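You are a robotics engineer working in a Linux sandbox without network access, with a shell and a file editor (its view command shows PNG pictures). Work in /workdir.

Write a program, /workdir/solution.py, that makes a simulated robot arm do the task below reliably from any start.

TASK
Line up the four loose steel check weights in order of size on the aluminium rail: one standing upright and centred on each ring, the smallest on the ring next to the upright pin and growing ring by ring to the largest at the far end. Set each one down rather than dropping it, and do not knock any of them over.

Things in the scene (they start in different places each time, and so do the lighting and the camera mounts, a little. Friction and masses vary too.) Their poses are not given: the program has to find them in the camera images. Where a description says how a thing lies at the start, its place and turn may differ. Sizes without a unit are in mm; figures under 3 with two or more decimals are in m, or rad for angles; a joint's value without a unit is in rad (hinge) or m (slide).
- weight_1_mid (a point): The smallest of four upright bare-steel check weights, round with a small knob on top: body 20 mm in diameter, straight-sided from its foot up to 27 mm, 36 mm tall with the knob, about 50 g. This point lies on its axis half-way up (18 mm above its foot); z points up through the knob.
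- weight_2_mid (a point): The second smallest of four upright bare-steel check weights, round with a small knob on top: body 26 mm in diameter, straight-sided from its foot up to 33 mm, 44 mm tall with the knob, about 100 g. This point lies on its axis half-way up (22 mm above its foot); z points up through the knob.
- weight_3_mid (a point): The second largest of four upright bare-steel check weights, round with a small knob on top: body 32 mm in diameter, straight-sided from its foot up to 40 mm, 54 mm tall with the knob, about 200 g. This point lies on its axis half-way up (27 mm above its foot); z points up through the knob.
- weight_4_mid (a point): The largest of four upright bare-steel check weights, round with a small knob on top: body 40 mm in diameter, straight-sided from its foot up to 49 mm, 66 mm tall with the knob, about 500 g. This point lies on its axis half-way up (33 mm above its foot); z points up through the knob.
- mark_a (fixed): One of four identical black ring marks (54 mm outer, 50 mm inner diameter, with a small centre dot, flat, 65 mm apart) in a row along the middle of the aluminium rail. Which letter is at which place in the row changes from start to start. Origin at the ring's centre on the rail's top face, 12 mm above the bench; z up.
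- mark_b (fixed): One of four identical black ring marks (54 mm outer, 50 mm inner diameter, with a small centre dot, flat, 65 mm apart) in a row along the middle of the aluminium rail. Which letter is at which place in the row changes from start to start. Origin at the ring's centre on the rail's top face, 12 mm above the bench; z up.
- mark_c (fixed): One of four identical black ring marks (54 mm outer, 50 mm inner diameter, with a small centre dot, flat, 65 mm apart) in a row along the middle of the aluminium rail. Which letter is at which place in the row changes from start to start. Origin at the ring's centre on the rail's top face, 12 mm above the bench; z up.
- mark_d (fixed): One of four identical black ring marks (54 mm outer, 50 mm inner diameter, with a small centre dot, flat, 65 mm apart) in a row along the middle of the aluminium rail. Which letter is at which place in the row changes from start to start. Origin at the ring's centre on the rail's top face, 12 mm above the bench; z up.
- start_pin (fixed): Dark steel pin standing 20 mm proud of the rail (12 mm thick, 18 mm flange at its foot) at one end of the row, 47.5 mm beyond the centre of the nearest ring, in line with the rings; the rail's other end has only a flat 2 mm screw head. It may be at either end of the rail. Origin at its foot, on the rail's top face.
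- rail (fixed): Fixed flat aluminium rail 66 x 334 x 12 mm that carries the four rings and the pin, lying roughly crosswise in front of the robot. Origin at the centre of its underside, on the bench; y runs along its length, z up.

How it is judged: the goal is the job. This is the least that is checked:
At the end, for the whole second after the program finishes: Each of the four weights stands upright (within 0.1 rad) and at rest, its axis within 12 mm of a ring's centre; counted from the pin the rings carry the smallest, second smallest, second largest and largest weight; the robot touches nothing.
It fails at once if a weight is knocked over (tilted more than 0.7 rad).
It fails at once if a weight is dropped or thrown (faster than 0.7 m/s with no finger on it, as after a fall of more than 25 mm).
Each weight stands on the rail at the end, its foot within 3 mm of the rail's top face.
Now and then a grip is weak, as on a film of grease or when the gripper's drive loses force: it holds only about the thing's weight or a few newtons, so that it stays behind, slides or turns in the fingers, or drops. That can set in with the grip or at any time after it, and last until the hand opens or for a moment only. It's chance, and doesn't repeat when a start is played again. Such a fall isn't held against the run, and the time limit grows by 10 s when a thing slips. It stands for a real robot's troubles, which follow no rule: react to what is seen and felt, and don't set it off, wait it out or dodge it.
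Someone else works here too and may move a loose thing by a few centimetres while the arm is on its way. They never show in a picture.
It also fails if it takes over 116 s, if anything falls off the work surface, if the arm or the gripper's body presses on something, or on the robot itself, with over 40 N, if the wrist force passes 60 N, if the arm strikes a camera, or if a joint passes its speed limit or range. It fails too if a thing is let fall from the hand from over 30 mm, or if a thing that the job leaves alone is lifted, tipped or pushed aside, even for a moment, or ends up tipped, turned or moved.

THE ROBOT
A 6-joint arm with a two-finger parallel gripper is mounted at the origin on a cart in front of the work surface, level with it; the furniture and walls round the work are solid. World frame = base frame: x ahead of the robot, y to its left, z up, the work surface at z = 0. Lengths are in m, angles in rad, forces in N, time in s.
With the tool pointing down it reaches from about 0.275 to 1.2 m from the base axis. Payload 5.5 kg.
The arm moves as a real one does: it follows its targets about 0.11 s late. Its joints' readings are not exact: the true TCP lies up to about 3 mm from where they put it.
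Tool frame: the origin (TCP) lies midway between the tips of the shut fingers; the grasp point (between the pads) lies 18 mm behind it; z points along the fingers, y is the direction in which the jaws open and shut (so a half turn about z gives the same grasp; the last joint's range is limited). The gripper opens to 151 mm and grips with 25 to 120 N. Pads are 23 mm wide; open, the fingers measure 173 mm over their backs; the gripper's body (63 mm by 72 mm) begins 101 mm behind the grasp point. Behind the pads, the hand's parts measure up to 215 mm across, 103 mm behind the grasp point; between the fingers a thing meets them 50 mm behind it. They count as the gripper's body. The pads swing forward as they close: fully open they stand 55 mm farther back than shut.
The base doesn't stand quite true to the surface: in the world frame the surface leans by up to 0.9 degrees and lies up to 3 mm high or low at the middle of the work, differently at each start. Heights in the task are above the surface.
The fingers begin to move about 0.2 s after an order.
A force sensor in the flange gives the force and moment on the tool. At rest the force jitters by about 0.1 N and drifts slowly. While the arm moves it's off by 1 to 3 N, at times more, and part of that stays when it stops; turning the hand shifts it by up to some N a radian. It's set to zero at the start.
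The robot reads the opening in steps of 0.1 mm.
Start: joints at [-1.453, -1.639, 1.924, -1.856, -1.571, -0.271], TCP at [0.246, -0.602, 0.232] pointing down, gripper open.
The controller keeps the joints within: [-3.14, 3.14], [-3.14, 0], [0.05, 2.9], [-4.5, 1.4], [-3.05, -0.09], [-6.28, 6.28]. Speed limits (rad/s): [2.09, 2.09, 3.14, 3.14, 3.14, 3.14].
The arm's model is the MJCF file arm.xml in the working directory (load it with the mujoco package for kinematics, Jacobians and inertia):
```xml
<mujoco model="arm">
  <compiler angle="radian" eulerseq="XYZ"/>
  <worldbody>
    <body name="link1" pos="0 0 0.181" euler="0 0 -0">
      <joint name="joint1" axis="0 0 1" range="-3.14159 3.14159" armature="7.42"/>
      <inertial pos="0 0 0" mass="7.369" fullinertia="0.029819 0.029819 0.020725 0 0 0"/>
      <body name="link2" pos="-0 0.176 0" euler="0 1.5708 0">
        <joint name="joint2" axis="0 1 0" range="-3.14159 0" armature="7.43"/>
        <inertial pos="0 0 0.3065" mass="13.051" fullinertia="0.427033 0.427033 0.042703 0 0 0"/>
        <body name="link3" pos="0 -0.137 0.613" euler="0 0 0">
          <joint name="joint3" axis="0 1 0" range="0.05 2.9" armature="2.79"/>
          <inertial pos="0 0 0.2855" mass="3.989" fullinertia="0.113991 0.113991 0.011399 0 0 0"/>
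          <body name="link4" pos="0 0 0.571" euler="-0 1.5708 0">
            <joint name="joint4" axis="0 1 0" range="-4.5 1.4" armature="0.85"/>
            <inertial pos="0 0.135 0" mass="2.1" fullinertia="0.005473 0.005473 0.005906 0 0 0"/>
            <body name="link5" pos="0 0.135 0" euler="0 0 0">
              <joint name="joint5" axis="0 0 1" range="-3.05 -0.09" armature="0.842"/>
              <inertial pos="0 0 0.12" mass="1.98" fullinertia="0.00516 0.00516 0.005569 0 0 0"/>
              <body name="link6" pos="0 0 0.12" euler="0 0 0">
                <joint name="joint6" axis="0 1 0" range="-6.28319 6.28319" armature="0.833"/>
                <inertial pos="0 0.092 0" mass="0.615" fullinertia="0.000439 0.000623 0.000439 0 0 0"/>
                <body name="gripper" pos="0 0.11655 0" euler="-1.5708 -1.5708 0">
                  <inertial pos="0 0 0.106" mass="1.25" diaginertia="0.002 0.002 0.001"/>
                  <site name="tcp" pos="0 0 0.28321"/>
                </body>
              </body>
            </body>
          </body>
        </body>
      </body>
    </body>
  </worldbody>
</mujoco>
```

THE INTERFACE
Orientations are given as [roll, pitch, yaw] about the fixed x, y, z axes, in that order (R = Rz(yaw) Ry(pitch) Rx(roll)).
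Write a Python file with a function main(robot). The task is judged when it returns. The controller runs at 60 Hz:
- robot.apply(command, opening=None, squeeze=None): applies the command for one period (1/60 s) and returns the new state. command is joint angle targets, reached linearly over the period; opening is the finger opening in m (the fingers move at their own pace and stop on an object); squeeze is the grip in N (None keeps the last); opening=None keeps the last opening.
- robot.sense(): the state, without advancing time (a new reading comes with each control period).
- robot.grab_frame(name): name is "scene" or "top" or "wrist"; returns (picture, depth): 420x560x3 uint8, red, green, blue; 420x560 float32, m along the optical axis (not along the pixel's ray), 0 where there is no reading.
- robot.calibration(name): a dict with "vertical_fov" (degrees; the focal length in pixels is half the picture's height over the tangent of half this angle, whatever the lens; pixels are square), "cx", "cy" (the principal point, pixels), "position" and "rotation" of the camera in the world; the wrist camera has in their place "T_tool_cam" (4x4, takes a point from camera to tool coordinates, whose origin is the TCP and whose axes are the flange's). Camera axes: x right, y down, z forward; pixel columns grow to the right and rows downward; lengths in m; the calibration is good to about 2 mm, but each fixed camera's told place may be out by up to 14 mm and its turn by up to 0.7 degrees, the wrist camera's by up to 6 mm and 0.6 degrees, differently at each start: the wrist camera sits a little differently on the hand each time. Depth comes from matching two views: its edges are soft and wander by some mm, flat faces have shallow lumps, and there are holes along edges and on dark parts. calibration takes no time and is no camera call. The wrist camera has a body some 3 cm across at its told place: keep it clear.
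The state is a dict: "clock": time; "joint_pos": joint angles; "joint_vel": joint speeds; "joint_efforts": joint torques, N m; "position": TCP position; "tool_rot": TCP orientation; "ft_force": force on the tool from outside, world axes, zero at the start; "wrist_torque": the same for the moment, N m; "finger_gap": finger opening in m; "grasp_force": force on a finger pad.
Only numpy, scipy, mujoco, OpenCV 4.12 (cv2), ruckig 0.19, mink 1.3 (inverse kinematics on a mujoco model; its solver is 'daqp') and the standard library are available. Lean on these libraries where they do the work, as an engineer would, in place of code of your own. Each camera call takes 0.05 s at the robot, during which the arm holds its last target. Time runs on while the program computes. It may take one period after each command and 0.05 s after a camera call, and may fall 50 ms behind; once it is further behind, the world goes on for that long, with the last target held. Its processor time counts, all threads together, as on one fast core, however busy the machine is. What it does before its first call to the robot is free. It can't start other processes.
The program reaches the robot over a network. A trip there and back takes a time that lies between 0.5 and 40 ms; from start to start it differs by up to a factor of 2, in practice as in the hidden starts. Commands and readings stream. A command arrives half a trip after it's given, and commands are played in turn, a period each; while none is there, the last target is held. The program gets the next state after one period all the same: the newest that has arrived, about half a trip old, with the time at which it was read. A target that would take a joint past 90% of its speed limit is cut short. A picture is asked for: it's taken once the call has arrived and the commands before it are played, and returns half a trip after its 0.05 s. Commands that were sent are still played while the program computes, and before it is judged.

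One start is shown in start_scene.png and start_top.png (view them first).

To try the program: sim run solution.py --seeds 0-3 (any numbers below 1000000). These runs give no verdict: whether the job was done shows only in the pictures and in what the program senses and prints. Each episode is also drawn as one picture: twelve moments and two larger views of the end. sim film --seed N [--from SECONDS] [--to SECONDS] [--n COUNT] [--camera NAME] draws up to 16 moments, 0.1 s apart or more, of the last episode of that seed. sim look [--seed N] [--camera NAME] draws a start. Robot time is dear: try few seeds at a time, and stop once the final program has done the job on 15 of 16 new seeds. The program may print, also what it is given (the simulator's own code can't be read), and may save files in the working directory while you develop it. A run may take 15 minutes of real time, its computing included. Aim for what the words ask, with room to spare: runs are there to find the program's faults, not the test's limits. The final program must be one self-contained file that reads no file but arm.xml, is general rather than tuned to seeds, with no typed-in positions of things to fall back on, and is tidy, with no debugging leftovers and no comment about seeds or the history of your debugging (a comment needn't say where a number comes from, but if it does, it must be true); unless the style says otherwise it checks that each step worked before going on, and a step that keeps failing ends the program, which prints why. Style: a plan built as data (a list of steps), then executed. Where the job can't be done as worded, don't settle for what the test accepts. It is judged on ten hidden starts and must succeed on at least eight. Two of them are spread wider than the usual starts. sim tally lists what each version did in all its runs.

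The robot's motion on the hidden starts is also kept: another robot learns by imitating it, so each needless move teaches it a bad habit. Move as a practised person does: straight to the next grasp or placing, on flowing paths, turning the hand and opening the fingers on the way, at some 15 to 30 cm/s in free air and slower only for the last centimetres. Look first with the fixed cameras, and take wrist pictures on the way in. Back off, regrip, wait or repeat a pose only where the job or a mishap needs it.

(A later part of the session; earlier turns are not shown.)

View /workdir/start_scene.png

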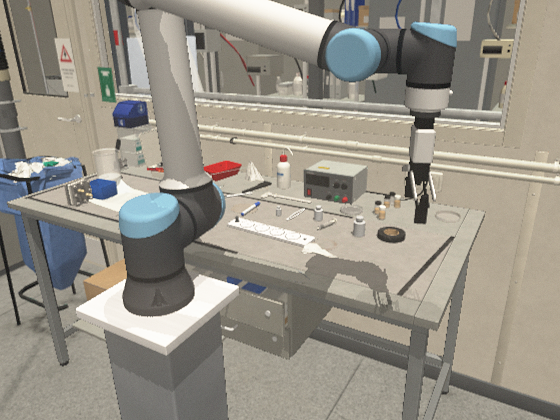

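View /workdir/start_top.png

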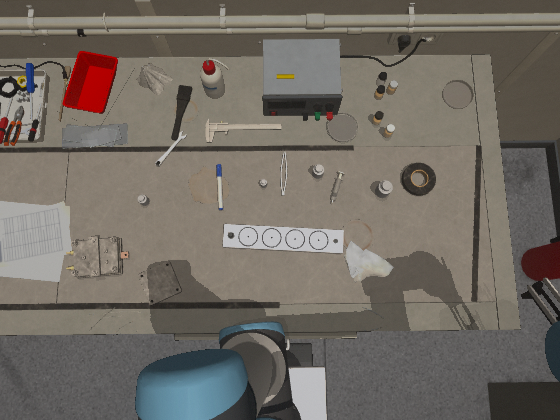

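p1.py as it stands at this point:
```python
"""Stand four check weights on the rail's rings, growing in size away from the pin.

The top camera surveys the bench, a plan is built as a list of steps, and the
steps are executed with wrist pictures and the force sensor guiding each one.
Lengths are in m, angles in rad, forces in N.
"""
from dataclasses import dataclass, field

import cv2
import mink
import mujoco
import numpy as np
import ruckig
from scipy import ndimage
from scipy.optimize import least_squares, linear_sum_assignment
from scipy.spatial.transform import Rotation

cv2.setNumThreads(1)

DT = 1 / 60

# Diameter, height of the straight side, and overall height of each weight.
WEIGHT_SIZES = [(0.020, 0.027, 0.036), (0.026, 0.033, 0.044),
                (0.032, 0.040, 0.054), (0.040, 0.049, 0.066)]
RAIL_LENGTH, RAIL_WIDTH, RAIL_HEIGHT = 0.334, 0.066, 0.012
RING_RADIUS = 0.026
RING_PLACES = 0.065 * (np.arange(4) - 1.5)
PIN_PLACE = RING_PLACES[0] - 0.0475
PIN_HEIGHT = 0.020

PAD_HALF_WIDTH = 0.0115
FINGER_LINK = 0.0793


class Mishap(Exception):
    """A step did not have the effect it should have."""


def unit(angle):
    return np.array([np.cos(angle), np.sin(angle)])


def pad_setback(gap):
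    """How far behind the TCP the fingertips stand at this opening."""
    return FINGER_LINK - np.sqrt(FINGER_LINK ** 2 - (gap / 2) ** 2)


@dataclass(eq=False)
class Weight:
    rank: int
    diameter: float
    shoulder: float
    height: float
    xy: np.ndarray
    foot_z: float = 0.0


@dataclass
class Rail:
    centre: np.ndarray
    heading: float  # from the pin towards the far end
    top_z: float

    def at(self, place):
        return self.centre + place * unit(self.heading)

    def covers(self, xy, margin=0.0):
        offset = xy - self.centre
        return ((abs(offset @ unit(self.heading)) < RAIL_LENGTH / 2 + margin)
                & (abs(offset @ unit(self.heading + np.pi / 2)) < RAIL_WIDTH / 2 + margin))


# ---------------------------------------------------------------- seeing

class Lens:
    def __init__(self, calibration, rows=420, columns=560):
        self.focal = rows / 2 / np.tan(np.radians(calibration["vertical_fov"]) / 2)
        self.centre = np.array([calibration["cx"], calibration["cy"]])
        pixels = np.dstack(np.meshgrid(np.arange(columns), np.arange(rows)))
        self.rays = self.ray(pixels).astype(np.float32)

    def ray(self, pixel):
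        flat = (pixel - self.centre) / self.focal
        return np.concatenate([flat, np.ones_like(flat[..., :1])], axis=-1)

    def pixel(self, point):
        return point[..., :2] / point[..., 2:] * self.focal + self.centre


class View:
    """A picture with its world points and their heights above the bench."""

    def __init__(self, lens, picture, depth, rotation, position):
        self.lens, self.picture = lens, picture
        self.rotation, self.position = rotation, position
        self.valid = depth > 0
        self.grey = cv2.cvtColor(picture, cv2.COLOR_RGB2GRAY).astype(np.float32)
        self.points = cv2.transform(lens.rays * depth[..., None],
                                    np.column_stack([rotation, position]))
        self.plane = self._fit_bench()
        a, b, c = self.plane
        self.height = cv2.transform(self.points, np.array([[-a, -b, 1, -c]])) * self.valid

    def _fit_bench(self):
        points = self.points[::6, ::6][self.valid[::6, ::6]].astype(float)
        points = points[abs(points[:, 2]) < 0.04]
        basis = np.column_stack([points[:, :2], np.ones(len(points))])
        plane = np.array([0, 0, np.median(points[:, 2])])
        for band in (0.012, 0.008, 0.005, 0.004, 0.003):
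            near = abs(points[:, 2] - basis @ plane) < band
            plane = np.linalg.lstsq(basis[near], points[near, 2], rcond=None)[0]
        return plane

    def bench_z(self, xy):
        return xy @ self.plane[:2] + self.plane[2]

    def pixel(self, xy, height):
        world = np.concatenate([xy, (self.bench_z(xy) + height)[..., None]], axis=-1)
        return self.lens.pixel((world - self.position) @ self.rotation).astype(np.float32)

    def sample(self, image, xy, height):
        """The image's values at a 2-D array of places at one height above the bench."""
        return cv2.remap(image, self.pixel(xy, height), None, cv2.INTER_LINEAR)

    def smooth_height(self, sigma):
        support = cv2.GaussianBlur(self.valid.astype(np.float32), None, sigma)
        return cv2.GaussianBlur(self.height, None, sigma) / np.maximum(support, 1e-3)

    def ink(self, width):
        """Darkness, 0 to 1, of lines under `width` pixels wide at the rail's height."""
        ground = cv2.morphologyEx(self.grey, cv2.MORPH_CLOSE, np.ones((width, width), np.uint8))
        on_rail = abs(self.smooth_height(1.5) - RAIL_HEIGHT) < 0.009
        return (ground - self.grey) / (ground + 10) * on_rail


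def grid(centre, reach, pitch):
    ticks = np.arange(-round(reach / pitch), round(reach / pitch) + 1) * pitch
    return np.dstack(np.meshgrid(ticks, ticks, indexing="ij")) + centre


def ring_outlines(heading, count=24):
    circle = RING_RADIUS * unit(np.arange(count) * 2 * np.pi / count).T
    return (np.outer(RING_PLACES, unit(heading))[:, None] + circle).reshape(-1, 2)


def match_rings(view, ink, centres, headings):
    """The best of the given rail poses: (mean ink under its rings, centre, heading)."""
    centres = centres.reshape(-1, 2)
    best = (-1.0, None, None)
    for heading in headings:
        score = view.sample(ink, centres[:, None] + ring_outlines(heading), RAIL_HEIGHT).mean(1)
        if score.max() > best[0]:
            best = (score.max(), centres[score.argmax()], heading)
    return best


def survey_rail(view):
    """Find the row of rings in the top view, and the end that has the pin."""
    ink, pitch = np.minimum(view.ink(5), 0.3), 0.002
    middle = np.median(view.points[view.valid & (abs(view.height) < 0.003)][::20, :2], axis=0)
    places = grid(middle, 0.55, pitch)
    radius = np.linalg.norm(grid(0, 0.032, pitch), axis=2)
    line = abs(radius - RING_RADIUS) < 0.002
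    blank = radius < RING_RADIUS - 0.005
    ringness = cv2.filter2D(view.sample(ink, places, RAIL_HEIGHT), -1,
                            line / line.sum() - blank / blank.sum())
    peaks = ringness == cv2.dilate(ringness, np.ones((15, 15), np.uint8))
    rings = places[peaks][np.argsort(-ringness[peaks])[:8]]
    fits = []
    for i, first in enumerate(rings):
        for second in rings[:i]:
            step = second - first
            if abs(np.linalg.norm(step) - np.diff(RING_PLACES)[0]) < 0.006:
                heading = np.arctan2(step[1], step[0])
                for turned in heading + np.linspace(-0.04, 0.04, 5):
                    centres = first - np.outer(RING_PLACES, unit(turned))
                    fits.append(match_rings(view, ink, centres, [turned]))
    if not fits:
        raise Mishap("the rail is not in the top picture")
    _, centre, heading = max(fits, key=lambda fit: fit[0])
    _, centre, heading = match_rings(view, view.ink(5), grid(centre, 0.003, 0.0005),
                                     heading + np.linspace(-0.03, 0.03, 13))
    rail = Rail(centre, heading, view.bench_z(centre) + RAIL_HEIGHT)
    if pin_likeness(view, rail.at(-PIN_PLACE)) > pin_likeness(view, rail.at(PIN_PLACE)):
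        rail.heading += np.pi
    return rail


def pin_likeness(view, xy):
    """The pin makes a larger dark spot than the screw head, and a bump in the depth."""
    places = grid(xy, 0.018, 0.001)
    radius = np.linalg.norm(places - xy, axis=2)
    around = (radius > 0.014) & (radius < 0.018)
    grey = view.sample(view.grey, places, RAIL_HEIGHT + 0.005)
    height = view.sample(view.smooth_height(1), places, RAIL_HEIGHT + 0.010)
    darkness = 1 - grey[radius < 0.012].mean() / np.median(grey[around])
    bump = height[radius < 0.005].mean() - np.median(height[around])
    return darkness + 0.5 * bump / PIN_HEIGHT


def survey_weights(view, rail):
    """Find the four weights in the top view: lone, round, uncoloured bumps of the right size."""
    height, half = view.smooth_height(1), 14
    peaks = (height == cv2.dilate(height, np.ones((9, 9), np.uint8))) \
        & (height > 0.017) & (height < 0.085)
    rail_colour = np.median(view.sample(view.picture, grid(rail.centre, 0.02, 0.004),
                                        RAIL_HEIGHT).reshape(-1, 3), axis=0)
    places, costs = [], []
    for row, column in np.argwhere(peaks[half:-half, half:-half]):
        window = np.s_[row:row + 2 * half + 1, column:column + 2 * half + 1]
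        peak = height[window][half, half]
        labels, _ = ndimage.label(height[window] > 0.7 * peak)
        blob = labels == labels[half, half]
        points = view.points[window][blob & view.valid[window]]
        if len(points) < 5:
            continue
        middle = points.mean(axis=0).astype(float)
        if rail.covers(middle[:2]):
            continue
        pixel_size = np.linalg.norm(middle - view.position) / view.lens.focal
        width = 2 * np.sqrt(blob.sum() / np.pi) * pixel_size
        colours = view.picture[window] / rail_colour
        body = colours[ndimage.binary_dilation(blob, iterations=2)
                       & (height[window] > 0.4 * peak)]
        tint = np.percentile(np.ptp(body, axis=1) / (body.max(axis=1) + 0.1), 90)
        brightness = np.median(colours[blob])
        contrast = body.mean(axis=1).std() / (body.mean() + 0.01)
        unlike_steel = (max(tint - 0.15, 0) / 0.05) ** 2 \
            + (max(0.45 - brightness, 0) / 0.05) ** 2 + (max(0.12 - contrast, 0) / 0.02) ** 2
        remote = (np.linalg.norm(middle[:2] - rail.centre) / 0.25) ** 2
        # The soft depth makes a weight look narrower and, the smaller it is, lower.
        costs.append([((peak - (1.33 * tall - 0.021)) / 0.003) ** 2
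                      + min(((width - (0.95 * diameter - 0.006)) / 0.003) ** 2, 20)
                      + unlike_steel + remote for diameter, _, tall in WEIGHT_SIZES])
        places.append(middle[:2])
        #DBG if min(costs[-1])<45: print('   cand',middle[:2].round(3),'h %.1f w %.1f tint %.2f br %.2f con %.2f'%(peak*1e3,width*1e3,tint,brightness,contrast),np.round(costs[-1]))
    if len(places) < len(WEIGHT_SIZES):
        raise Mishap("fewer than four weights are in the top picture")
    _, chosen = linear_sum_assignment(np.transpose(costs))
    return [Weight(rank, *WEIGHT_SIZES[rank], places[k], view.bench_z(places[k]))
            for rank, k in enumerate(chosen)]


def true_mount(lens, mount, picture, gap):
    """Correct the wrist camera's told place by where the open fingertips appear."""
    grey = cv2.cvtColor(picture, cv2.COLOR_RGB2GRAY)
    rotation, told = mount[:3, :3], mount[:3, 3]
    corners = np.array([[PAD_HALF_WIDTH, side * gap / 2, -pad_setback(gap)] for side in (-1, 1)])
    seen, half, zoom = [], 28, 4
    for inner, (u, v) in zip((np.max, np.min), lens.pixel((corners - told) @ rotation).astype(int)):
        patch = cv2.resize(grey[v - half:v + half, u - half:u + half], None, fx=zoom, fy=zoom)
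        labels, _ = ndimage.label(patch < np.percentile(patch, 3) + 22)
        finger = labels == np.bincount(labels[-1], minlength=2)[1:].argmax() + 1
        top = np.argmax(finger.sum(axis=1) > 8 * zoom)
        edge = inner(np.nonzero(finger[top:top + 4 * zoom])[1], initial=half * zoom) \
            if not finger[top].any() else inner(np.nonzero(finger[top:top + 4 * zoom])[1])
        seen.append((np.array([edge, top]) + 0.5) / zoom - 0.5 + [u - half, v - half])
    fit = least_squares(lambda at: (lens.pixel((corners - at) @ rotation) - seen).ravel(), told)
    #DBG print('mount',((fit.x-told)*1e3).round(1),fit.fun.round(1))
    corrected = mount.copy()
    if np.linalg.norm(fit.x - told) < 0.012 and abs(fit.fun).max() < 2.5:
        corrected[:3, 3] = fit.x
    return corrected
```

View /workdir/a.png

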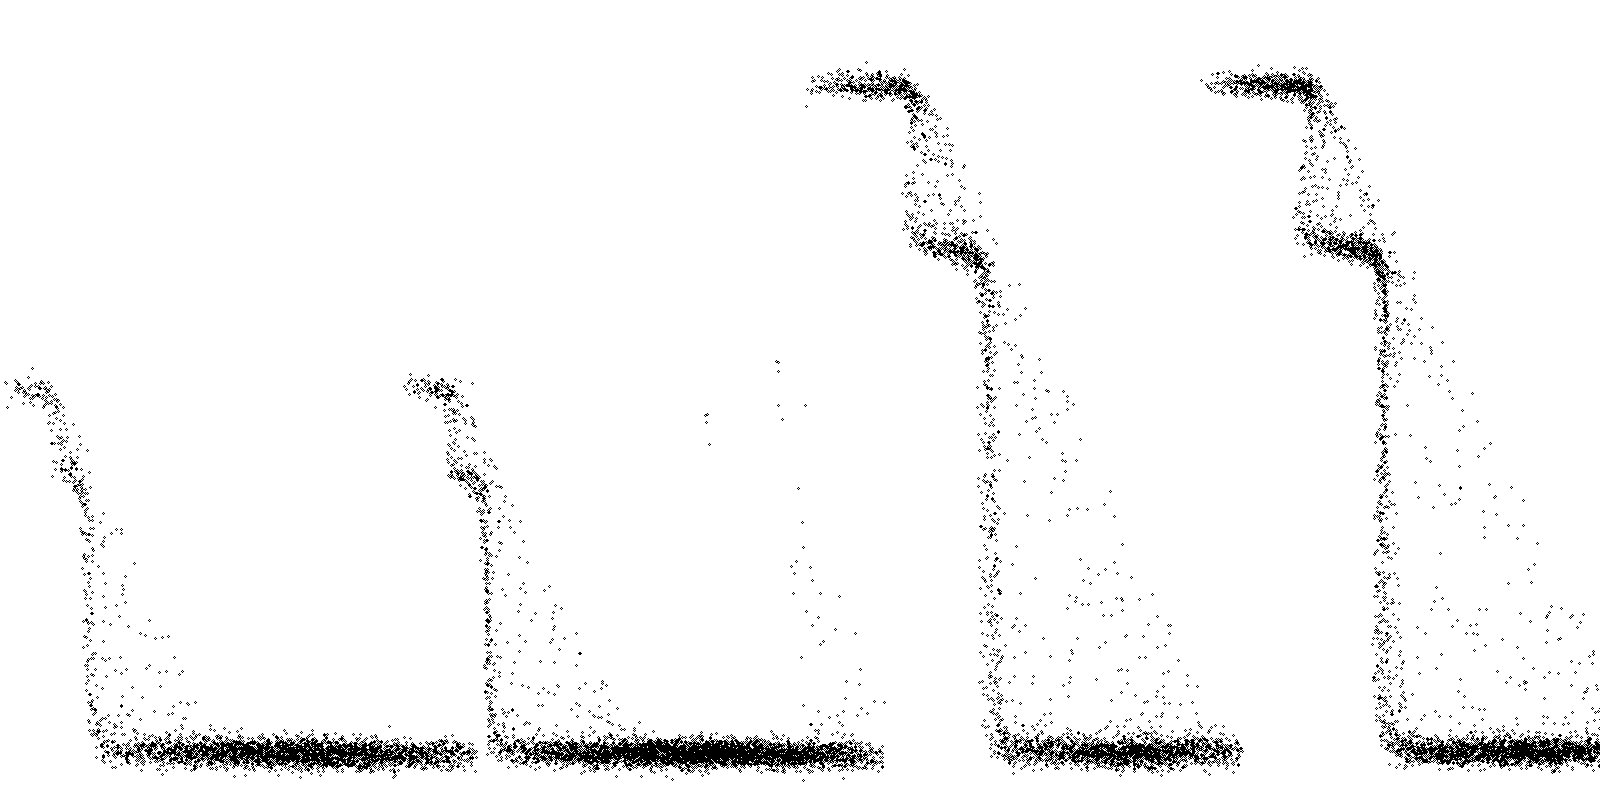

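```bash
cd /workdir; cat > solution.py <<'E'
"""Stand four check weights on the rail's rings, growing in size away from the pin.

The top camera surveys the bench, a plan is built as a list of steps, and the
steps are executed with wrist pictures and the force sensor guiding each one.
Lengths are in m, angles in rad, forces in N.
"""
from collections import Counter, deque, namedtuple
from dataclasses import dataclass

import cv2
import mink
import mujoco
import numpy as np
import ruckig
from scipy import ndimage
from scipy.optimize import least_squares, linear_sum_assignment
from scipy.spatial.transform import Rotation

cv2.setNumThreads(1)

# Diameter, height of the straight side, and overall height of each weight.
WEIGHT_SIZES = [(0.020, 0.027, 0.036), (0.026, 0.033, 0.044),
                (0.032, 0.040, 0.054), (0.040, 0.049, 0.066)]
KNOB_SHARE = 0.6  # of the body's diameter
RAIL_LENGTH, RAIL_WIDTH, RAIL_HEIGHT = 0.334, 0.066, 0.012
RING_RADIUS, RING_PITCH = 0.026, 0.065
RING_PLACES = RING_PITCH * (np.arange(4) - 1.5)
PIN_PLACE, PIN_RADIUS, PIN_HEIGHT = RING_PLACES[0] - 0.0475, 0.009, 0.020

PERIOD = 1 / 60
CAMERA_TIME = 0.05
PAD_HALF_WIDTH = 0.0115
FINGER_LINK = 0.0793

FREE_SPEED, CARRY_SPEED, SINK_SPEED, TOUCH_SPEED = 0.28, 0.22, 0.15, 0.012
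SQUEEZE = (25, 25, 30, 40)
GRIP_ROOM, RELEASE_ROOM = 0.034, 0.024  # opening beyond the weight's diameter
HOVER_HEIGHT, OVERVIEW_HEIGHT = 0.10, 0.17
HEADROOM = 0.022
CENTRED = 0.006
MAX_FAILURES = 4


class Mishap(Exception):
    """A step did not have the effect it should have."""


def unit(angle):
    return np.array([np.cos(angle), np.sin(angle)])


def distance(a, b):
    return np.linalg.norm(a - b, axis=-1)


def circle(radius, count):
    return radius * unit(np.arange(count) * 2 * np.pi / count).T


def grid(centre, reach, pitch):
    ticks = np.arange(-round(reach / pitch), round(reach / pitch) + 1) * pitch
    return np.dstack(np.meshgrid(ticks, ticks, indexing="ij")) + centre


def matrix(roll_pitch_yaw):
    return Rotation.from_euler("xyz", roll_pitch_yaw).as_matrix()


def pad_setback(gap):
    """How far behind the TCP the fingertips stand at this opening."""
    return FINGER_LINK - np.sqrt(FINGER_LINK ** 2 - (gap / 2) ** 2)


@dataclass(eq=False)
class Weight:
    rank: int
    diameter: float
    shoulder: float
    height: float
    xy: np.ndarray       # where it last stood, or was lost
    foot_z: float
    other_places: list   # the survey's next best guesses

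    @property
    def radius(self):
        return self.diameter / 2

    @property
    def top_z(self):
        return self.foot_z + self.height


@dataclass
class Rail:
    centre: np.ndarray
    heading: float       # from the pin towards the far end
    top_z: float
    doubt: float = 0.03  # how far off the centre may be

    def at(self, place):
        return self.centre + place * unit(self.heading)

    def ring(self, weight):
        return self.at(RING_PLACES[weight.rank])

    def covers(self, xy, margin=0.0):
        offset = xy - self.centre
        return ((abs(offset @ unit(self.heading)) < RAIL_LENGTH / 2 + margin)
                & (abs(offset @ unit(self.heading + np.pi / 2)) < RAIL_WIDTH / 2 + margin))


# How a weight sits in the hand: its axis along the tool's x, and its foot below the TCP.
Hold = namedtuple("Hold", "offset hang")


# ---------------------------------------------------------------- seeing

class Lens:
    def __init__(self, calibration, rows=420, columns=560):
        self.focal = rows / 2 / np.tan(np.radians(calibration["vertical_fov"]) / 2)
        self.centre = np.array([calibration["cx"], calibration["cy"]])
        pixels = np.dstack(np.meshgrid(np.arange(columns), np.arange(rows)))
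        self.rays = np.dstack([(pixels - self.centre) / self.focal,
                               np.ones((rows, columns))]).astype(np.float32)

    def pixel(self, point):
        return point[..., :2] / point[..., 2:] * self.focal + self.centre


class View:
    """A picture with its world points and their heights above the bench."""

    def __init__(self, lens, picture, depth, rotation, position):
        self.lens, self.picture = lens, picture
        self.rotation, self.position = rotation, position
        self.valid = depth > 0
        self.grey = cv2.cvtColor(picture, cv2.COLOR_RGB2GRAY).astype(np.float32)
        self.points = cv2.transform(lens.rays * depth[..., None],
                                    np.column_stack([rotation, position]))
        self.plane = self._fit_bench()
        a, b, c = self.plane
        self.height = cv2.transform(self.points, np.array([[-a, -b, 1, -c]])) * self.valid
        support = cv2.GaussianBlur(self.valid.astype(np.float32), None, 1)
        self.smooth_height = cv2.GaussianBlur(self.height, None, 1) / np.maximum(support, 1e-3)

    def _fit_bench(self):
        points = self.points[::6, ::6][self.valid[::6, ::6]].astype(float)
        points = points[abs(points[:, 2]) < 0.04]
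        basis = np.column_stack([points[:, :2], np.ones(len(points))])
        plane = np.array([0, 0, np.median(points[:, 2])])
        for band in (0.012, 0.008, 0.005, 0.004, 0.003):
            near = abs(points[:, 2] - basis @ plane) < band
            plane = np.linalg.lstsq(basis[near], points[near, 2], rcond=None)[0]
        return plane

    def bench_z(self, xy):
        return xy @ self.plane[:2] + self.plane[2]

    def sample(self, image, xy, height):
        """The image's values at a 2-D array of places at one height above the bench."""
        world = np.dstack([xy, self.bench_z(xy) + height])
        pixels = self.lens.pixel((world - self.position) @ self.rotation)
        return cv2.remap(image, pixels.astype(np.float32), None, cv2.INTER_LINEAR)

    def window(self, point, reach):
        """The part of the picture that shows what lies within reach of a world point."""
        local = (point - self.position) @ self.rotation
        half = 1.3 * reach / local[2] * self.lens.focal
        return tuple(slice(max(int(middle - half), 0), max(int(middle + half), 0))
                     for middle in self.lens.pixel(local)[::-1])

    def ink(self, width):
        """Darkness, 0 to 1, of lines under `width` pixels wide at the rail's height."""
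        ground = cv2.morphologyEx(self.grey, cv2.MORPH_CLOSE, np.ones((width, width), np.uint8))
        on_rail = abs(self.smooth_height - RAIL_HEIGHT) < 0.009
        return (ground - self.grey) / (ground + 10) * on_rail


def match_rings(view, ink, centres, headings, places=RING_PLACES, count=24):
    """The best of the given rail poses: (mean ink under its rings, centre, heading)."""
    centres, fits = centres.reshape(-1, 2), []
    for heading in headings:
        outlines = np.outer(places, unit(heading))[:, None] + circle(RING_RADIUS, count)
        score = view.sample(ink, centres[:, None] + outlines.reshape(-1, 2), RAIL_HEIGHT).mean(1)
        fits.append((score.max(), centres[score.argmax()], heading))
    return max(fits, key=lambda fit: fit[0])


def pin_likeness(view, xy):
    """The pin makes a larger dark spot than the screw head, and a bump in the depth."""
    places = grid(xy, 0.018, 0.001)
    radius = distance(places, xy)
    around = (radius > 0.014) & (radius < 0.018)
    grey = view.sample(view.grey, places, RAIL_HEIGHT + PIN_HEIGHT / 4)
    height = view.sample(view.smooth_height, places, RAIL_HEIGHT + PIN_HEIGHT / 2)
    darkness = 1 - grey[radius < 0.012].mean() / np.median(grey[around])
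    bump = height[radius < 0.005].mean() - np.median(height[around])
    return darkness + 0.5 * bump / PIN_HEIGHT


def survey_rail(view):
    """Find the row of rings in the top view, and the end that has the pin."""
    ink, pitch = view.ink(5), 0.002
    even_ink = np.minimum(ink, 0.3)
    bench = view.points[view.valid & (abs(view.height) < 0.003)]
    places = grid(np.median(bench[::20, :2], axis=0), 0.55, pitch)
    radius = distance(grid(0, 0.032, pitch), 0)
    line, blank = abs(radius - RING_RADIUS) < 0.002, radius < RING_RADIUS - 0.005
    ringness = cv2.filter2D(view.sample(even_ink, places, RAIL_HEIGHT), -1,
                            line / line.sum() - blank / blank.sum())
    peaks = ringness == cv2.dilate(ringness, np.ones((15, 15), np.uint8))
    rings = places[peaks][np.argsort(-ringness[peaks])[:8]]
    fits = []
    for i, ring in enumerate(rings):
        for dx, dy in rings[:i] - ring:
            if abs(np.hypot(dx, dy) - RING_PITCH) < 0.006:
                for heading in np.arctan2(dy, dx) + np.linspace(-0.04, 0.04, 5):
                    centres = ring - np.outer(RING_PLACES, unit(heading))
                    fits.append(match_rings(view, even_ink, centres, [heading]))
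    if not fits:
        raise Mishap("the rail is not in the top picture")
    _, centre, heading = max(fits, key=lambda fit: fit[0])
    _, centre, heading = match_rings(view, ink, grid(centre, 0.003, 0.0005),
                                     heading + np.linspace(-0.03, 0.03, 13))
    rail = Rail(centre, heading, view.bench_z(centre) + RAIL_HEIGHT)
    if pin_likeness(view, rail.at(-PIN_PLACE)) > pin_likeness(view, rail.at(PIN_PLACE)):
        rail.heading += np.pi
    return rail


def unlike_steel(colours, rail_grey):
    """A cost for pixels that are of several hues, dark, or without a knob's shading."""
    colours = colours.astype(float)
    grey = colours.mean(axis=1)
    warmth = (colours[:, 0] - colours[:, 2]) / (grey + 20)
    hues = np.ptp(np.percentile(warmth, [20, 90]))
    return ((max(hues - 0.15, 0) / 0.04) ** 2
            + (max(0.45 - np.median(grey) / rail_grey, 0) / 0.04) ** 2
            + (max(0.12 - grey.std() / (grey.mean() + 1), 0) / 0.02) ** 2)


def survey_weights(view, rail):
    """Find the four weights in the top view: lone steel-coloured bumps of the right size."""
    height, half = view.smooth_height, 14
    peaks = ((height == cv2.dilate(height, np.ones((9, 9), np.uint8)))
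             & (height > 0.017) & (height < 0.085))
    rail_grey = np.median(view.sample(view.grey, grid(rail.centre, 0.02, 0.004), RAIL_HEIGHT))
    places, costs = [], []
    for row, column in np.argwhere(peaks[half:-half, half:-half]):
        window = np.s_[row:row + 2 * half + 1, column:column + 2 * half + 1]
        peak = height[window][half, half]
        labels, _ = ndimage.label(height[window] > 0.7 * peak)
        blob = labels == labels[half, half]
        points = view.points[window][blob & view.valid[window]]
        if len(points) < 5:
            continue
        middle = points.mean(axis=0, dtype=float)
        if rail.covers(middle[:2]):
            continue
        width = 2 * np.sqrt(blob.sum() / np.pi) * distance(middle, view.position) / view.lens.focal
        body = ndimage.binary_dilation(blob, iterations=2) & (height[window] > 0.4 * peak)
        oddness = (unlike_steel(view.picture[window][body], rail_grey)
                   + (distance(middle[:2], rail.centre) / 0.25) ** 2)
        # The soft depth makes a weight look narrower and, the smaller it is, lower.
        costs.append([oddness + ((peak - (1.33 * tall - 0.022)) / 0.003) ** 2
                      + min(((width - (0.9 * diameter - 0.005)) / 0.003) ** 2, 20)
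                      for diameter, _, tall in WEIGHT_SIZES])
        places.append(middle[:2])
    if len(places) < len(WEIGHT_SIZES):
        raise Mishap("fewer than four weights are in the top picture")
    costs = np.transpose(costs)
    _, chosen = linear_sum_assignment(costs)
    return [Weight(rank, *WEIGHT_SIZES[rank], places[best], view.bench_z(places[best]),
                   [places[k] for k in np.argsort(costs[rank])
                    if k not in chosen and costs[rank, k] < costs[rank, best] + 10])
            for rank, best in enumerate(chosen)]


def true_mount(lens, mount, picture, gap):
    """Correct the wrist camera's told place by where the open fingertips appear."""
    grey = cv2.cvtColor(picture, cv2.COLOR_RGB2GRAY)
    rotation, told = mount[:3, :3], mount[:3, 3]
    corners = np.array([[PAD_HALF_WIDTH, side * gap / 2, -pad_setback(gap)] for side in (-1, 1)])
    expected = lens.pixel((corners - told) @ rotation).astype(int)
    seen, half, zoom = [], 28, 4
    for innermost, (u, v) in zip((np.max, np.min), expected):
        patch = cv2.resize(grey[v - half:v + half, u - half:u + half], None, fx=zoom, fy=zoom)
        labels, _ = ndimage.label(patch < np.percentile(patch, 3) + 22)
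        finger = labels == np.bincount(labels[-1], minlength=2)[1:].argmax() + 1
        top = np.argmax(finger.sum(axis=1) > 8 * zoom)
        if top == 0:
            return mount
        edge = innermost(np.nonzero(finger[top:top + 4 * zoom])[1])
        seen.append((np.array([edge, top]) + 0.5) / zoom - 0.5 + [u - half, v - half])
    fit = least_squares(lambda at: (lens.pixel((corners - at) @ rotation) - seen).ravel(), told)
    corrected = mount.copy()
    if distance(fit.x, told) < 0.012 and abs(fit.fun).max() < 2.5:
        corrected[:3, 3] = fit.x
    return corrected


def find_standing(view, weight, rail):
    """Where a wrist view shows this weight upright: (xy, foot z), or None.

    A weight is known by its knob, a flat disc of the right height and size,
    with the body's shoulder round it and nothing as high beyond.
    """
    found = []
    for base in (0.0, RAIL_HEIGHT):
        level = (abs(view.smooth_height - base - weight.height) < 0.004).astype(np.uint8)
        level = cv2.morphologyEx(level, cv2.MORPH_OPEN, np.ones((3, 3), np.uint8))
        _, labels, boxes, _ = cv2.connectedComponentsWithStats(level)
        for label, (left, top, wide, high, area) in enumerate(boxes):
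            if not 20 < area < 3000 or max(wide, high) > 2 * min(wide, high):
                continue
            box = np.s_[top:top + high, left:left + wide]
            knob = (labels[box] == label) & view.valid[box]
            if knob.sum() < 15:
                continue
            points = view.points[box][knob]
            middle = points.mean(axis=0, dtype=float)
            xy = middle[:2]
            radii = 2 * np.sqrt(abs(np.linalg.eigvalsh(np.cov(points[:, :2].T))))
            supported = rail.covers(xy) if base else not rail.covers(xy, -0.012)
            if (not supported or abs(radii - KNOB_SHARE * weight.radius).max() > 0.0032
                    or abs(np.median(view.height[box][knob]) - base - weight.height) > 0.003):
                continue
            window = view.window(middle, 2 * weight.diameter)
            valid = view.valid[window]
            out = distance(view.points[window][valid][:, :2], xy) / weight.radius
            above = view.height[window][valid] - base - weight.shoulder
            shoulder, beyond = above[(out > 0.7) & (out < 0.9)], above[(out > 1.3) & (out < 1.7)]
            if (len(shoulder) and len(beyond) and -0.004 < np.median(shoulder) < 0.007
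                    and np.percentile(beyond, 30) < -0.006):
                found.append((xy, view.bench_z(xy) + base))
    return min(found, key=lambda place: distance(place[0], weight.xy), default=None)


def find_held(view, weight, tcp, yaw):
    """How a wrist view shows the weight between the fingers: a Hold, or None."""
    window = view.window(tcp + [0, 0, 0.02], 0.06)
    points = view.points[window][view.valid[window]] - tcp
    along, across = points[:, :2] @ unit(yaw), points[:, :2] @ unit(yaw + np.pi / 2)
    strip = ((abs(across) < 0.3 * weight.radius) & (abs(along) < weight.radius + 0.01)
             & (points[:, 2] > -0.005) & (points[:, 2] < 0.064))
    if strip.sum() < 20:
        return None
    knob = strip & (abs(points[:, 2] - np.percentile(points[strip, 2], 85)) < 0.003)
    return Hold(along[knob].mean(), weight.height - np.median(points[knob, 2]))


def find_clutter(view, lowest, highest, weights):
    """Points of the things in a height range, but for the weights and the edges of higher things."""
    higher = cv2.dilate((view.height > highest).astype(np.uint8), np.ones((15, 15), np.uint8))
    mask = view.valid & (view.smooth_height > lowest) & (higher == 0)
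    xy = view.points[::2, ::2, :2][mask[::2, ::2]]
    z = view.bench_z(xy) + view.smooth_height[::2, ::2][mask[::2, ::2]]
    apart = np.all([distance(xy, w.xy) > 1.4 * w.radius + 0.006 for w in weights], axis=0)
    return np.column_stack([xy, z])[apart]


def rim(xy, radius, z):
    return np.column_stack([xy + circle(radius, 12), np.full(12, z)])


def lowest_free_z(points, xy, yaw, gap, margin, hang=0.0):
    """The TCP height at which the hand, widened by a margin, would meet any of the points."""
    offset = points[:, :2] - xy
    along = abs(offset @ unit(yaw)) - margin
    across = abs(offset @ unit(yaw + np.pi / 2)) - margin
    parts = [(PAD_HALF_WIDTH, gap / 2 + 0.013, 0.0),  # fingers
             (0.022, gap / 2 + 0.035, 0.030),         # their links
             (0.036, gap / 2 + 0.050, 0.090)]         # the gripper's body
    if hang:
        parts.append((gap / 2, gap / 2, -hang))
    return max(np.max(points[(along < x) & (across < y), 2] - above, initial=-1.0)
               for x, y, above in parts)


# ---------------------------------------------------------------- moving

class Glide:
    """Jerk-limited motion of some coordinates to a goal that may change on the way."""

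    def __init__(self, position, acceleration):
        count = len(position)
        self.generator = ruckig.Ruckig(count, PERIOD)
        self.now, self.next = ruckig.InputParameter(count), ruckig.OutputParameter(count)
        self.now.current_position = list(position)
        self.now.max_acceleration = acceleration
        self.now.max_jerk = [8 * limit for limit in acceleration]
        self.now.synchronization = ruckig.Synchronization.Phase
        self.aim(position, [FREE_SPEED] * count)

    @property
    def position(self):
        return np.array(self.now.current_position)

    def aim(self, goal, speed):
        self.now.control_interface = ruckig.ControlInterface.Position
        self.now.target_position, self.now.max_velocity = list(goal), speed
        self.arrived = False

    def brake(self):
        self.now.control_interface = ruckig.ControlInterface.Velocity
        self.arrived = False

    def stop_at(self, position):
        self.now.current_position = self.now.target_position = list(position)
        self.now.current_velocity = self.now.current_acceleration = [0.0] * len(position)

    def advance(self):
        self.arrived = self.generator.update(self.now, self.next) == ruckig.Result.Finished
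        self.next.pass_to_input(self.now)


class Arm:
    """Keeps the tool pointing down. Level and vertical motions overlap to round the corners."""

    def __init__(self, robot, model):
        self.robot, self.state = robot, robot.sense()
        self.joints = mink.Configuration(model, self.state["joint_pos"])
        self.task = mink.FrameTask("tcp", "site", position_cost=1.0, orientation_cost=1.0)
        self.limits = [mink.ConfigurationLimit(model)]
        x, y, z = self.state["position"]
        self.level = Glide([x, y, self.state["tool_rot"][2]], [0.7, 0.7, 4.0])
        self.vertical = Glide([z], [0.8])
        self.opening = self.squeeze = None
        self.upward_forces = deque([0.0], maxlen=20)

    @property
    def xy(self):
        return self.level.position[:2]

    @property
    def yaw(self):
        return self.level.position[2]

    @property
    def z(self):
        return self.vertical.position[0]

    @property
    def gap(self):
        return self.state["finger_gap"]

    def arrived(self):
        return self.level.arrived and self.vertical.arrived

    def head_for(self, xy, yaw, speed):
        way = abs(xy - self.xy) + 1e-9
        axis_speed = speed * way.max() / np.linalg.norm(way)
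        self.level.aim([*xy, yaw], [axis_speed, axis_speed, 1.4])

    def head_for_z(self, z, speed):
        self.vertical.aim([z], [speed])

    def tick(self):
        self.level.advance()
        self.vertical.advance()
        self.task.set_target(mink.SE3.from_rotation_and_translation(
            mink.SO3.from_rpy_radians(np.pi, 0, self.yaw), np.append(self.xy, self.z)))
        for _ in range(2):
            velocity = mink.solve_ik(self.joints, [self.task], PERIOD, "daqp",
                                     damping=1e-9, limits=self.limits)
            self.joints.integrate_inplace(velocity, PERIOD)
        self.state = self.robot.apply(self.joints.q, self.opening, self.squeeze)
        self.upward_forces.append(self.state["ft_force"][2])

    def run(self, until, watch=None, timeout=10.0):
        """Play the motion until a condition holds; False if the time ran out first."""
        for _ in range(round(timeout / PERIOD)):
            if until():
                return True
            self.tick()
            if watch:
                watch()
        return False

    def halt(self):
        self.level.brake()
        self.vertical.brake()
        self.run(lambda: self.arrived() and abs(self.state["joint_vel"]).max() < 0.01, timeout=1.0)


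# ---------------------------------------------------------------- the job

Step = namedtuple("Step", "action weight")

TRANSFER = ("reach", "straddle", "grip", "lift", "carry", "set_down", "release")

# What takes the place of a weight's remaining steps when one of them fails.
REMEDIES = {
    "reach": ("search",),
    "search": ("search",),
    "straddle": TRANSFER,
    "grip": ("let_go", *TRANSFER),
    "lift": ("rescue",),
    "carry": ("rescue",),
    "set_down": ("rescue",),
    "put_back": ("rescue",),
    "let_go": ("let_go", *TRANSFER),
    "release": ("let_go", *TRANSFER),
}


def steps(actions, *weights):
    return [Step(action, weight) for weight in weights for action in actions]


class Job:
    """What is known of the bench, and the actions that steps name.

    An action raises Mishap if it did not work, and may return further steps to do next.
    """

    def __init__(self, robot, model):
        self.robot, self.arm = robot, Arm(robot, model)
        top, wrist = robot.calibration("top"), robot.calibration("wrist")
        view = View(Lens(top), *robot.grab_frame("top"), matrix(top["rotation"]), top["position"])
        self.rail = survey_rail(view)
        self.weights = survey_weights(view, self.rail)
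        clutter = find_clutter(view, 0.010, 0.2, self.weights)
        self.clutter = clutter[~self.rail.covers(clutter[:, :2], 0.006)]
        self.lens = Lens(wrist)
        self.mount = true_mount(self.lens, wrist["T_tool_cam"], robot.grab_frame("wrist")[0],
                                self.arm.gap)
        self.held = self.hold = self.held_gap = None
        self.grip_yaw = self.grip_height = None

    # -- looking

    def look(self):
        """Take a wrist picture and update the weights that it shows; returns it and them."""
        before = self.robot.sense()
        picture, depth = self.robot.grab_frame("wrist")
        after = self.robot.sense()
        share = max(1 - CAMERA_TIME / max(after["clock"] - before["clock"], PERIOD), 0)
        tcp = (1 - share) * before["position"] + share * after["position"]
        tool = Rotation.from_euler("xyz", [before["tool_rot"], after["tool_rot"]]) \
            .mean([1 - share, share]).as_matrix()
        view = View(self.lens, picture, depth, tool @ self.mount[:3, :3],
                    tool @ self.mount[:3, 3] + tcp)
        seen = []
        for weight in self.weights:
            if weight is self.held:
                if hold := find_held(view, weight, tcp, np.arctan2(tool[1, 0], tool[0, 0])):
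                    self.hold = hold
                    seen.append(weight)
            elif (place := find_standing(view, weight, self.rail)) \
                    and distance(place[0], weight.xy) < 0.15:
                weight.xy, weight.foot_z = place
                weight.other_places.clear()
                seen.append(weight)
        return view, seen

    def locate_ring(self, view, weight):
        """Update the rail from a wrist view; True if this weight's own ring shows."""
        rail, ink = self.rail, view.ink(7)
        score, centre, _ = match_rings(view, cv2.GaussianBlur(ink, None, 1.2),
                                       grid(rail.centre, rail.doubt, 0.002), [rail.heading])
        own, centre, _ = match_rings(view, ink, grid(centre, 0.004, 0.0005), [rail.heading],
                                     RING_PLACES[[weight.rank]], 72)
        if own < 0.1:
            return False
        rail.centre, rail.doubt = centre, 0.012
        rail.top_z = view.bench_z(rail.ring(weight)) + RAIL_HEIGHT
        return True

    # -- keeping clear

    def landmarks(self, but=None):
        """The top edges of the pin and of the standing weights."""
        pin = rim(self.rail.at(PIN_PLACE), PIN_RADIUS, self.rail.top_z + PIN_HEIGHT)
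        return np.vstack([pin] + [rim(w.xy, w.radius, w.top_z)
                                  for w in self.weights if w is not but])

    def passing_z(self, xy, yaw, gap, hang=0.0):
        """A TCP height that clears everything on the straight way to a pose."""
        points = np.vstack([self.clutter, self.landmarks(but=self.held)])
        length = distance(xy, self.arm.xy)
        points = points[distance(points[:, :2], (xy + self.arm.xy) / 2) < length / 2 + 0.13]
        way = np.linspace(self.arm.level.position, [*xy, yaw], int(length / 0.02) + 2)
        return HEADROOM + max(lowest_free_z(points, pose[:2], pose[2], gap, 0.018, hang)
                              for pose in way)

    def placing_yaw(self, yaw):
        """The nearest yaw at which the jaws open roughly across the rail."""
        off = (yaw - self.rail.heading + np.pi / 2) % np.pi - np.pi / 2
        return yaw - off + np.clip(off, -0.35, 0.35)

    def choose_grip(self, weight, clutter):
        """Choose the yaw with free room and least turning, and how low the fingertips go."""
        points = np.vstack([clutter, self.landmarks(but=weight)])
        points = points[distance(points[:, :2], weight.xy) < 0.12]
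        gap, lowest = weight.diameter + GRIP_ROOM, 0.3 * weight.shoulder

        def raised_by(yaw, margin):
            free_z = lowest_free_z(points, weight.xy, yaw, gap, margin)
            return max(free_z + 0.004 - weight.foot_z - lowest, 0)

        def cost(yaw):
            return (abs(yaw - self.arm.yaw) + 1.1 * abs(self.placing_yaw(yaw) - yaw)
                    + 500 * raised_by(yaw, 0.005) + 100 * raised_by(yaw, 0.012))

        self.grip_yaw = min(self.arm.yaw + np.linspace(-np.pi / 2, np.pi / 2, 25), key=cost)
        self.grip_height = min(lowest + raised_by(self.grip_yaw, 0.005), weight.shoulder - 0.010)

    def watch_hand(self):
        if np.linalg.norm(self.arm.state["ft_force"]) > 18:
            self.arm.level.brake()
            self.arm.head_for_z(self.arm.state["position"][2] + 0.01, SINK_SPEED)
            self.arm.run(self.arm.arrived)
            raise Mishap("the hand met something")

    def watch_grip(self):
        if self.arm.gap < self.held_gap - 0.002:
            raise Mishap("the weight slipped from its grip")

    def touch_down(self, surface_z):
        """Lower the held weight, slowly for the last millimetres, until the surface bears it."""
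        arm, contact_z = self.arm, surface_z + self.hold.hang
        unloaded = np.median(arm.upward_forces)

        def bears(force):
            return arm.upward_forces[-1] - unloaded > force

        arm.head_for_z(min(contact_z + 0.002, arm.z), SINK_SPEED)
        arm.run(lambda: bears(8) or arm.z < contact_z + 0.0025, self.watch_grip)
        arm.head_for_z(contact_z - 0.004, TOUCH_SPEED)
        arm.run(lambda: bears(4) and arm.z < contact_z + 0.001 or bears(8) or arm.arrived(),
                self.watch_grip)
        if bears(4):
            arm.vertical.stop_at(arm.state["position"][2:])
        _, seen = self.look()
        if self.held not in seen or arm.z - self.hold.hang > surface_z + 0.003:
            raise Mishap("the weight did not come down on the surface")

    # -- the steps of a transfer

    def reach(self, weight):
        """Bring the open hand over the weight, finding it again on the way in."""
        arm = self.arm
        opening = weight.diameter + GRIP_ROOM
        if distance(arm.xy, weight.xy) < 0.006 and arm.gap > weight.diameter + 0.015 \
                and self.grip_yaw is not None and abs(arm.yaw - self.grip_yaw) < 0.2:
            return
        self.choose_grip(weight, self.clutter)
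        hover_z = max(weight.foot_z + HOVER_HEIGHT,
                      self.passing_z(weight.xy, self.grip_yaw, opening))
        clear_z = lowest_free_z(self.landmarks(), arm.xy, arm.yaw, arm.gap, 0.03)
        travel_time = distance(arm.xy, weight.xy) / FREE_SPEED + PERIOD
        arm.head_for_z(hover_z, FREE_SPEED if hover_z > arm.z
                       else np.clip((arm.z - hover_z) / travel_time, 0.03, FREE_SPEED))
        arm.run(lambda: arm.z > min(clear_z, hover_z) - 0.005)
        arm.opening = opening
        for remaining in (0.03, 0.002):
            arm.head_for(weight.xy, self.grip_yaw, FREE_SPEED)
            arm.run(lambda: distance(arm.xy, weight.xy) < remaining, self.watch_hand)
            view, seen = self.look()
            if weight in seen:
                self.locate_ring(view, weight)
                self.choose_grip(weight, find_clutter(view, 0.004, 0.08, self.weights))
                return
        raise Mishap("the weight is not standing where it was expected")

    def straddle(self, weight):
        """Sink the fingers round the weight, checking that it has stayed in its place."""
        arm = self.arm

        def close_in(until_z):
            arm.head_for(weight.xy, self.grip_yaw, FREE_SPEED)
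            room = 0.02 if arm.z > weight.top_z + 0.02 else 0.005
            if distance(arm.xy, weight.xy) > room and arm.z > weight.top_z:
                arm.head_for_z(max(arm.z, self.passing_z(weight.xy, self.grip_yaw, arm.opening)),
                               SINK_SPEED)
            arm.run(lambda: distance(arm.xy, weight.xy) < room
                    and abs(arm.yaw - self.grip_yaw) < 0.15, self.watch_hand)
            arm.head_for_z(grip_z(), SINK_SPEED)
            arm.run(lambda: arm.z < until_z, self.watch_hand)
            if weight not in self.look()[1]:
                raise Mishap("the weight is no longer in sight")

        def grip_z():
            return weight.foot_z + self.grip_height - pad_setback(weight.diameter)

        if arm.z > weight.top_z + 0.03:
            close_in(weight.top_z + 0.03)
        close_in(grip_z() + 0.002)
        if distance(arm.xy, weight.xy) > 0.005:
            raise Mishap("the weight is not midway between the fingers")

    def grip(self, weight):
        arm, gaps = self.arm, deque(maxlen=4)

        def closed():
            gaps.append(arm.gap)
            return (len(gaps) == gaps.maxlen and np.ptp(gaps) < 0.0003
                    and (arm.state["grasp_force"] > 15 or arm.gap < weight.diameter + 0.001))

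        arm.opening, arm.squeeze = 0.0, SQUEEZE[weight.rank]
        arm.run(closed, timeout=2.0)
        if abs(arm.gap - weight.diameter) > 0.003:
            raise Mishap(f"the fingers closed to {arm.gap * 1000:.1f} mm")
        self.held, self.held_gap = weight, arm.gap
        self.hold = Hold((weight.xy - arm.xy) @ unit(arm.yaw), arm.z - weight.foot_z)

    def carrying_z(self, weight):
        passing_z = self.passing_z(self.rail.ring(weight), self.placing_yaw(self.arm.yaw),
                                   weight.diameter, self.hold.hang)
        return max(passing_z, max(self.rail.top_z, weight.foot_z) + self.hold.hang + HEADROOM)

    def lift(self, weight):
        """Start upwards and see that the weight comes along."""
        arm, hang, start_z = self.arm, self.hold.hang, self.arm.z
        arm.head_for_z(self.carrying_z(weight), CARRY_SPEED)
        arm.run(lambda: arm.z > start_z + 0.018, self.watch_grip)
        if weight not in self.look()[1] or self.hold.hang > hang + 0.004:
            raise Mishap("the weight slid in the fingers")

    def carry(self, weight):
        """Take the weight over its ring."""
        arm, z = self.arm, self.carrying_z(weight)
        ring, yaw = self.rail.ring(weight), self.placing_yaw(arm.yaw)
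        near_z = lowest_free_z(self.landmarks(but=weight), arm.xy, arm.yaw, weight.diameter,
                               0.06, self.hold.hang)
        arm.head_for_z(z, CARRY_SPEED)
        arm.run(lambda: arm.z > min(near_z, z - HEADROOM), self.watch_grip)
        arm.head_for(ring, yaw, CARRY_SPEED)
        arm.run(lambda: distance(arm.xy, ring) < 0.015, self.watch_grip)

    def set_down(self, weight):
        """Centre the weight on its ring, with both in one picture, and stand it there."""
        arm, yaw = self.arm, self.placing_yaw(self.arm.yaw)
        view, seen = self.look()
        if weight not in seen:
            raise Mishap("the weight is not in the hand")
        if not self.locate_ring(view, weight):
            raise Mishap("the ring is not in sight")
        goal = self.rail.ring(weight) - self.hold.offset * unit(yaw)
        arm.head_for(goal, yaw, CARRY_SPEED)
        arm.run(lambda: distance(arm.xy, goal) < 0.012, self.watch_grip)
        self.touch_down(self.rail.top_z)
        weight.xy, weight.foot_z = self.rail.ring(weight), self.rail.top_z

    def release(self, weight):
        """Open the hand and see that the weight stands centred."""
        view, seen = self.open_and_look(weight)
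        self.locate_ring(view, weight)
        if weight not in seen or distance(weight.xy, self.rail.ring(weight)) > CENTRED:
            raise Mishap("the weight does not stand centred on its ring")

    def withdraw(self, weight):
        """Rise from the last weight and look along the row; redo what is out of place."""
        self.arm.head_for_z(self.rail.top_z + OVERVIEW_HEIGHT, FREE_SPEED)
        self.arm.run(self.arm.arrived)
        view, _ = self.look()
        self.locate_ring(view, weight)
        astray = [w for w in self.weights if distance(w.xy, self.rail.ring(w)) > 1.5 * CENTRED]
        if astray:
            return make_plan(astray)

    # -- the steps after a mishap

    def open_and_look(self, weight):
        arm = self.arm
        arm.opening, self.held = weight.diameter + RELEASE_ROOM, None
        if not arm.run(lambda: arm.gap > arm.opening - 0.008, timeout=2.0):
            raise Mishap("the fingers do not open")
        return self.look()

    def let_go(self, weight):
        self.open_and_look(weight)

    def rescue(self, weight):
        """Stop, and decide by where the weight is now how to go on."""
        arm, lost_at = self.arm, self.arm.state["position"][:2]
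        arm.halt()
        view, seen = self.look()
        self.held_gap = arm.gap
        if weight in seen and arm.gap > 0.3 * weight.diameter:
            ground_z = view.bench_z(arm.xy) + RAIL_HEIGHT * self.rail.covers(arm.xy)
            if distance(arm.xy, weight.xy) < 0.02:
                return steps(("put_back", "let_go", *TRANSFER), weight)
            if arm.z - self.hold.hang > ground_z + 0.002:
                return steps(("carry", "set_down", "release"), weight)
        weight.xy = lost_at
        return steps(("let_go", *TRANSFER), weight)

    def put_back(self, weight):
        self.arm.head_for(weight.xy, self.arm.yaw, CARRY_SPEED)
        self.touch_down(weight.foot_z)

    def search(self, weight):
        """Look for the weight from higher up, then at the survey's next best guess."""
        arm = self.arm
        arm.head_for_z(max(weight.foot_z + OVERVIEW_HEIGHT,
                           self.passing_z(weight.xy, arm.yaw, arm.gap)), FREE_SPEED)
        arm.head_for(weight.xy - 0.04 * unit(arm.yaw), arm.yaw, FREE_SPEED)
        arm.run(arm.arrived, self.watch_hand)
        if weight in self.look()[1]:
            return steps(TRANSFER, weight)
        if weight.other_places:
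            weight.xy = weight.other_places.pop(0)
        raise Mishap("the weight is nowhere to be seen standing upright")


def make_plan(weights):
    return steps(TRANSFER, *weights) + [Step("withdraw", weights[-1])]


def execute(job, plan):
    failures = Counter()
    while plan:
        step, *plan = plan
        try:
            plan = (getattr(job, step.action)(step.weight) or []) + plan
        except Mishap as mishap:
            report = f"{step.action} of weight {step.weight.rank + 1}: {mishap}"
            failures[step] += 1
            if failures[step] >= MAX_FAILURES:
                job.arm.halt()
                raise Mishap(f"{report} ({MAX_FAILURES} failures)") from mishap
            print(f"Recovering from {report}")
            plan = steps(REMEDIES[step.action], step.weight) + [
                later for later in plan
                if later.weight is not step.weight or later.action == "withdraw"]


def main(robot):
    model = mujoco.MjModel.from_xml_path("arm.xml")
    try:
        job = Job(robot, model)
        execute(job, make_plan(job.weights))
    except Mishap as mishap:
        print(f"Stopped: {mishap}")
    else:
        print("The four weights stand in order on their rings.")
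E
cat > dbg_tail.py <<'E'

# ---- development wrapper
import pickle as _pk, time as _tm
_main=main
def main(robot):
    LOG=[];FR=[];cur=['']
    class R:
        def __getattr__(s,n): return getattr(robot,n)
        def grab_frame(s,n):
            b=robot.sense();f=robot.grab_frame(n);FR.append((cur[0],n,f,b,robot.sense()));return f
    ot=Arm.tick
    def tick(s): ot(s);LOG.append((cur[0],s.state,s.level.position,s.z,s.opening))
    Arm.tick=tick
    oi=Job.__init__
    def init(s,*a):
        oi(s,*a);print('mount',((s.mount-robot.calibration('wrist')['T_tool_cam'])[:3,3]*1e3).round(1),'rail',s.rail.centre.round(3),round(s.rail.heading,2),[w.xy.round(3).tolist() for w in s.weights])
    Job.__init__=init
    def wrap(n):
        o=getattr(Job,n)
        def f(s,w):
            cur[0]=f'{n}{w.rank+1}';p=w.xy.copy();k=len(LOG)
            try: return o(s,w)
            finally:
                t=s.arm.state['clock'];m=''
                if n in('reach','straddle') and distance(p,w.xy)>(.02 if n=='reach' else .003): m='moved %.1f'%(distance(p,w.xy)*1e3)
                if n=='grip': s._g='yaw %.2f h %.1f gap %.1f hold %s'%(s.arm.yaw,s.grip_height*1e3,s.arm.gap*1e3,s.hold and (np.array(s.hold)*1e3).round(1))
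                if n=='set_down': s._g+=' -> %s foot %.1f'%((np.array(s.hold)*1e3).round(1),(s.arm.z-s.hold.hang-s.rail.top_z)*1e3);s._k=k
                if n=='release': m=s._g+' Fmax %.0f err %.1f'%(max(l[1]['ft_force'][2] for l in LOG[s._k:]),distance(w.xy,s.rail.ring(w))*1e3)
                if n=='withdraw': m=str([round(float(distance(x.xy,s.rail.ring(x)))*1e3,1) for x in s.weights])
                if n in('rescue','put_back','search'): m='gap %.1f %s'%(s.arm.gap*1e3,s.hold and np.round(s.hold,4))
                if m: print('%.1f'%t,cur[0],m)
        setattr(Job,n,f)
    for n in TRANSFER+('withdraw','rescue','put_back','search','let_go'): wrap(n)
    try: _main(R())
    finally:
        nm='data/run_%.5f.pkl'%robot.calibration('top')['position'][0];print(nm)
        _pk.dump((LOG,FR,{n:robot.calibration(n) for n in('top','wrist')}),open(nm,'wb'))
E
cat solution.py dbg_tail.py > dbg.py; sim run dbg.py --seeds 0-1
```

```text
seed 0: ran (7.3 s, 0.08 s of it while the program computed)
  peaks (forces smoothed over 0.04 s; joint_speed as a share of its limit): {'wrist_N': 3.69, 'joint_speed': 0.23}
  printed:
    mount [ 4.4 -1.2  4.1] rail [ 0.482 -0.023] -1.77 [[0.697, -0.1], [0.668, 0.068], [0.658, 0.228], [0.584, -0.317]]
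    Recovering from reach of weight 1: the weight is not standing where it was expected
    3.9 search1 gap 54.0 None
    Recovering from search of weight 1: the weight is nowhere to be seen standing upright
    4.0 search1 gap 54.0 None
    Recovering from straddle of weight 1: the weight is no longer in sight
    Recovering from straddle of weight 1: the weight is no longer in sight
    Recovering from straddle of weight 1: the weight is no longer in sight
    Stopped: straddle of weight 1: the weight is no longer in sight (4 failures)
    data/run_0.31244.pkl
seed 1: ran (6.44 s, 0.09 s of it while the program computed)
  peaks (forces smoothed over 0.04 s; joint_speed as a share of its limit): {'wrist_N': 3.46, 'joint_speed': 0.31}
  printed:
    mount [3.8 4.5 3.1] rail [0.424 0.05 ] 4.76 [[0.541, 0.159], [0.57, -0.231], [0.587, -0.036], [0.628, 0.167]]
    3.3 reach1 moved 24.2
    Recovering from straddle of weight 1: the weight is no longer in sight
    Recovering from straddle of weight 1: the weight is no longer in sight
    Recovering from straddle of weight 1: the weight is no longer in sight
    Stopped: straddle of weight 1: the weight is no longer in sight (4 failures)
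    data/run_0.31857.pkl
seed 0 drawn, picture: /workdir/pics/film_9_0.png
seed 1 drawn, picture: /workdir/pics/film_9_1.png
2 run
```

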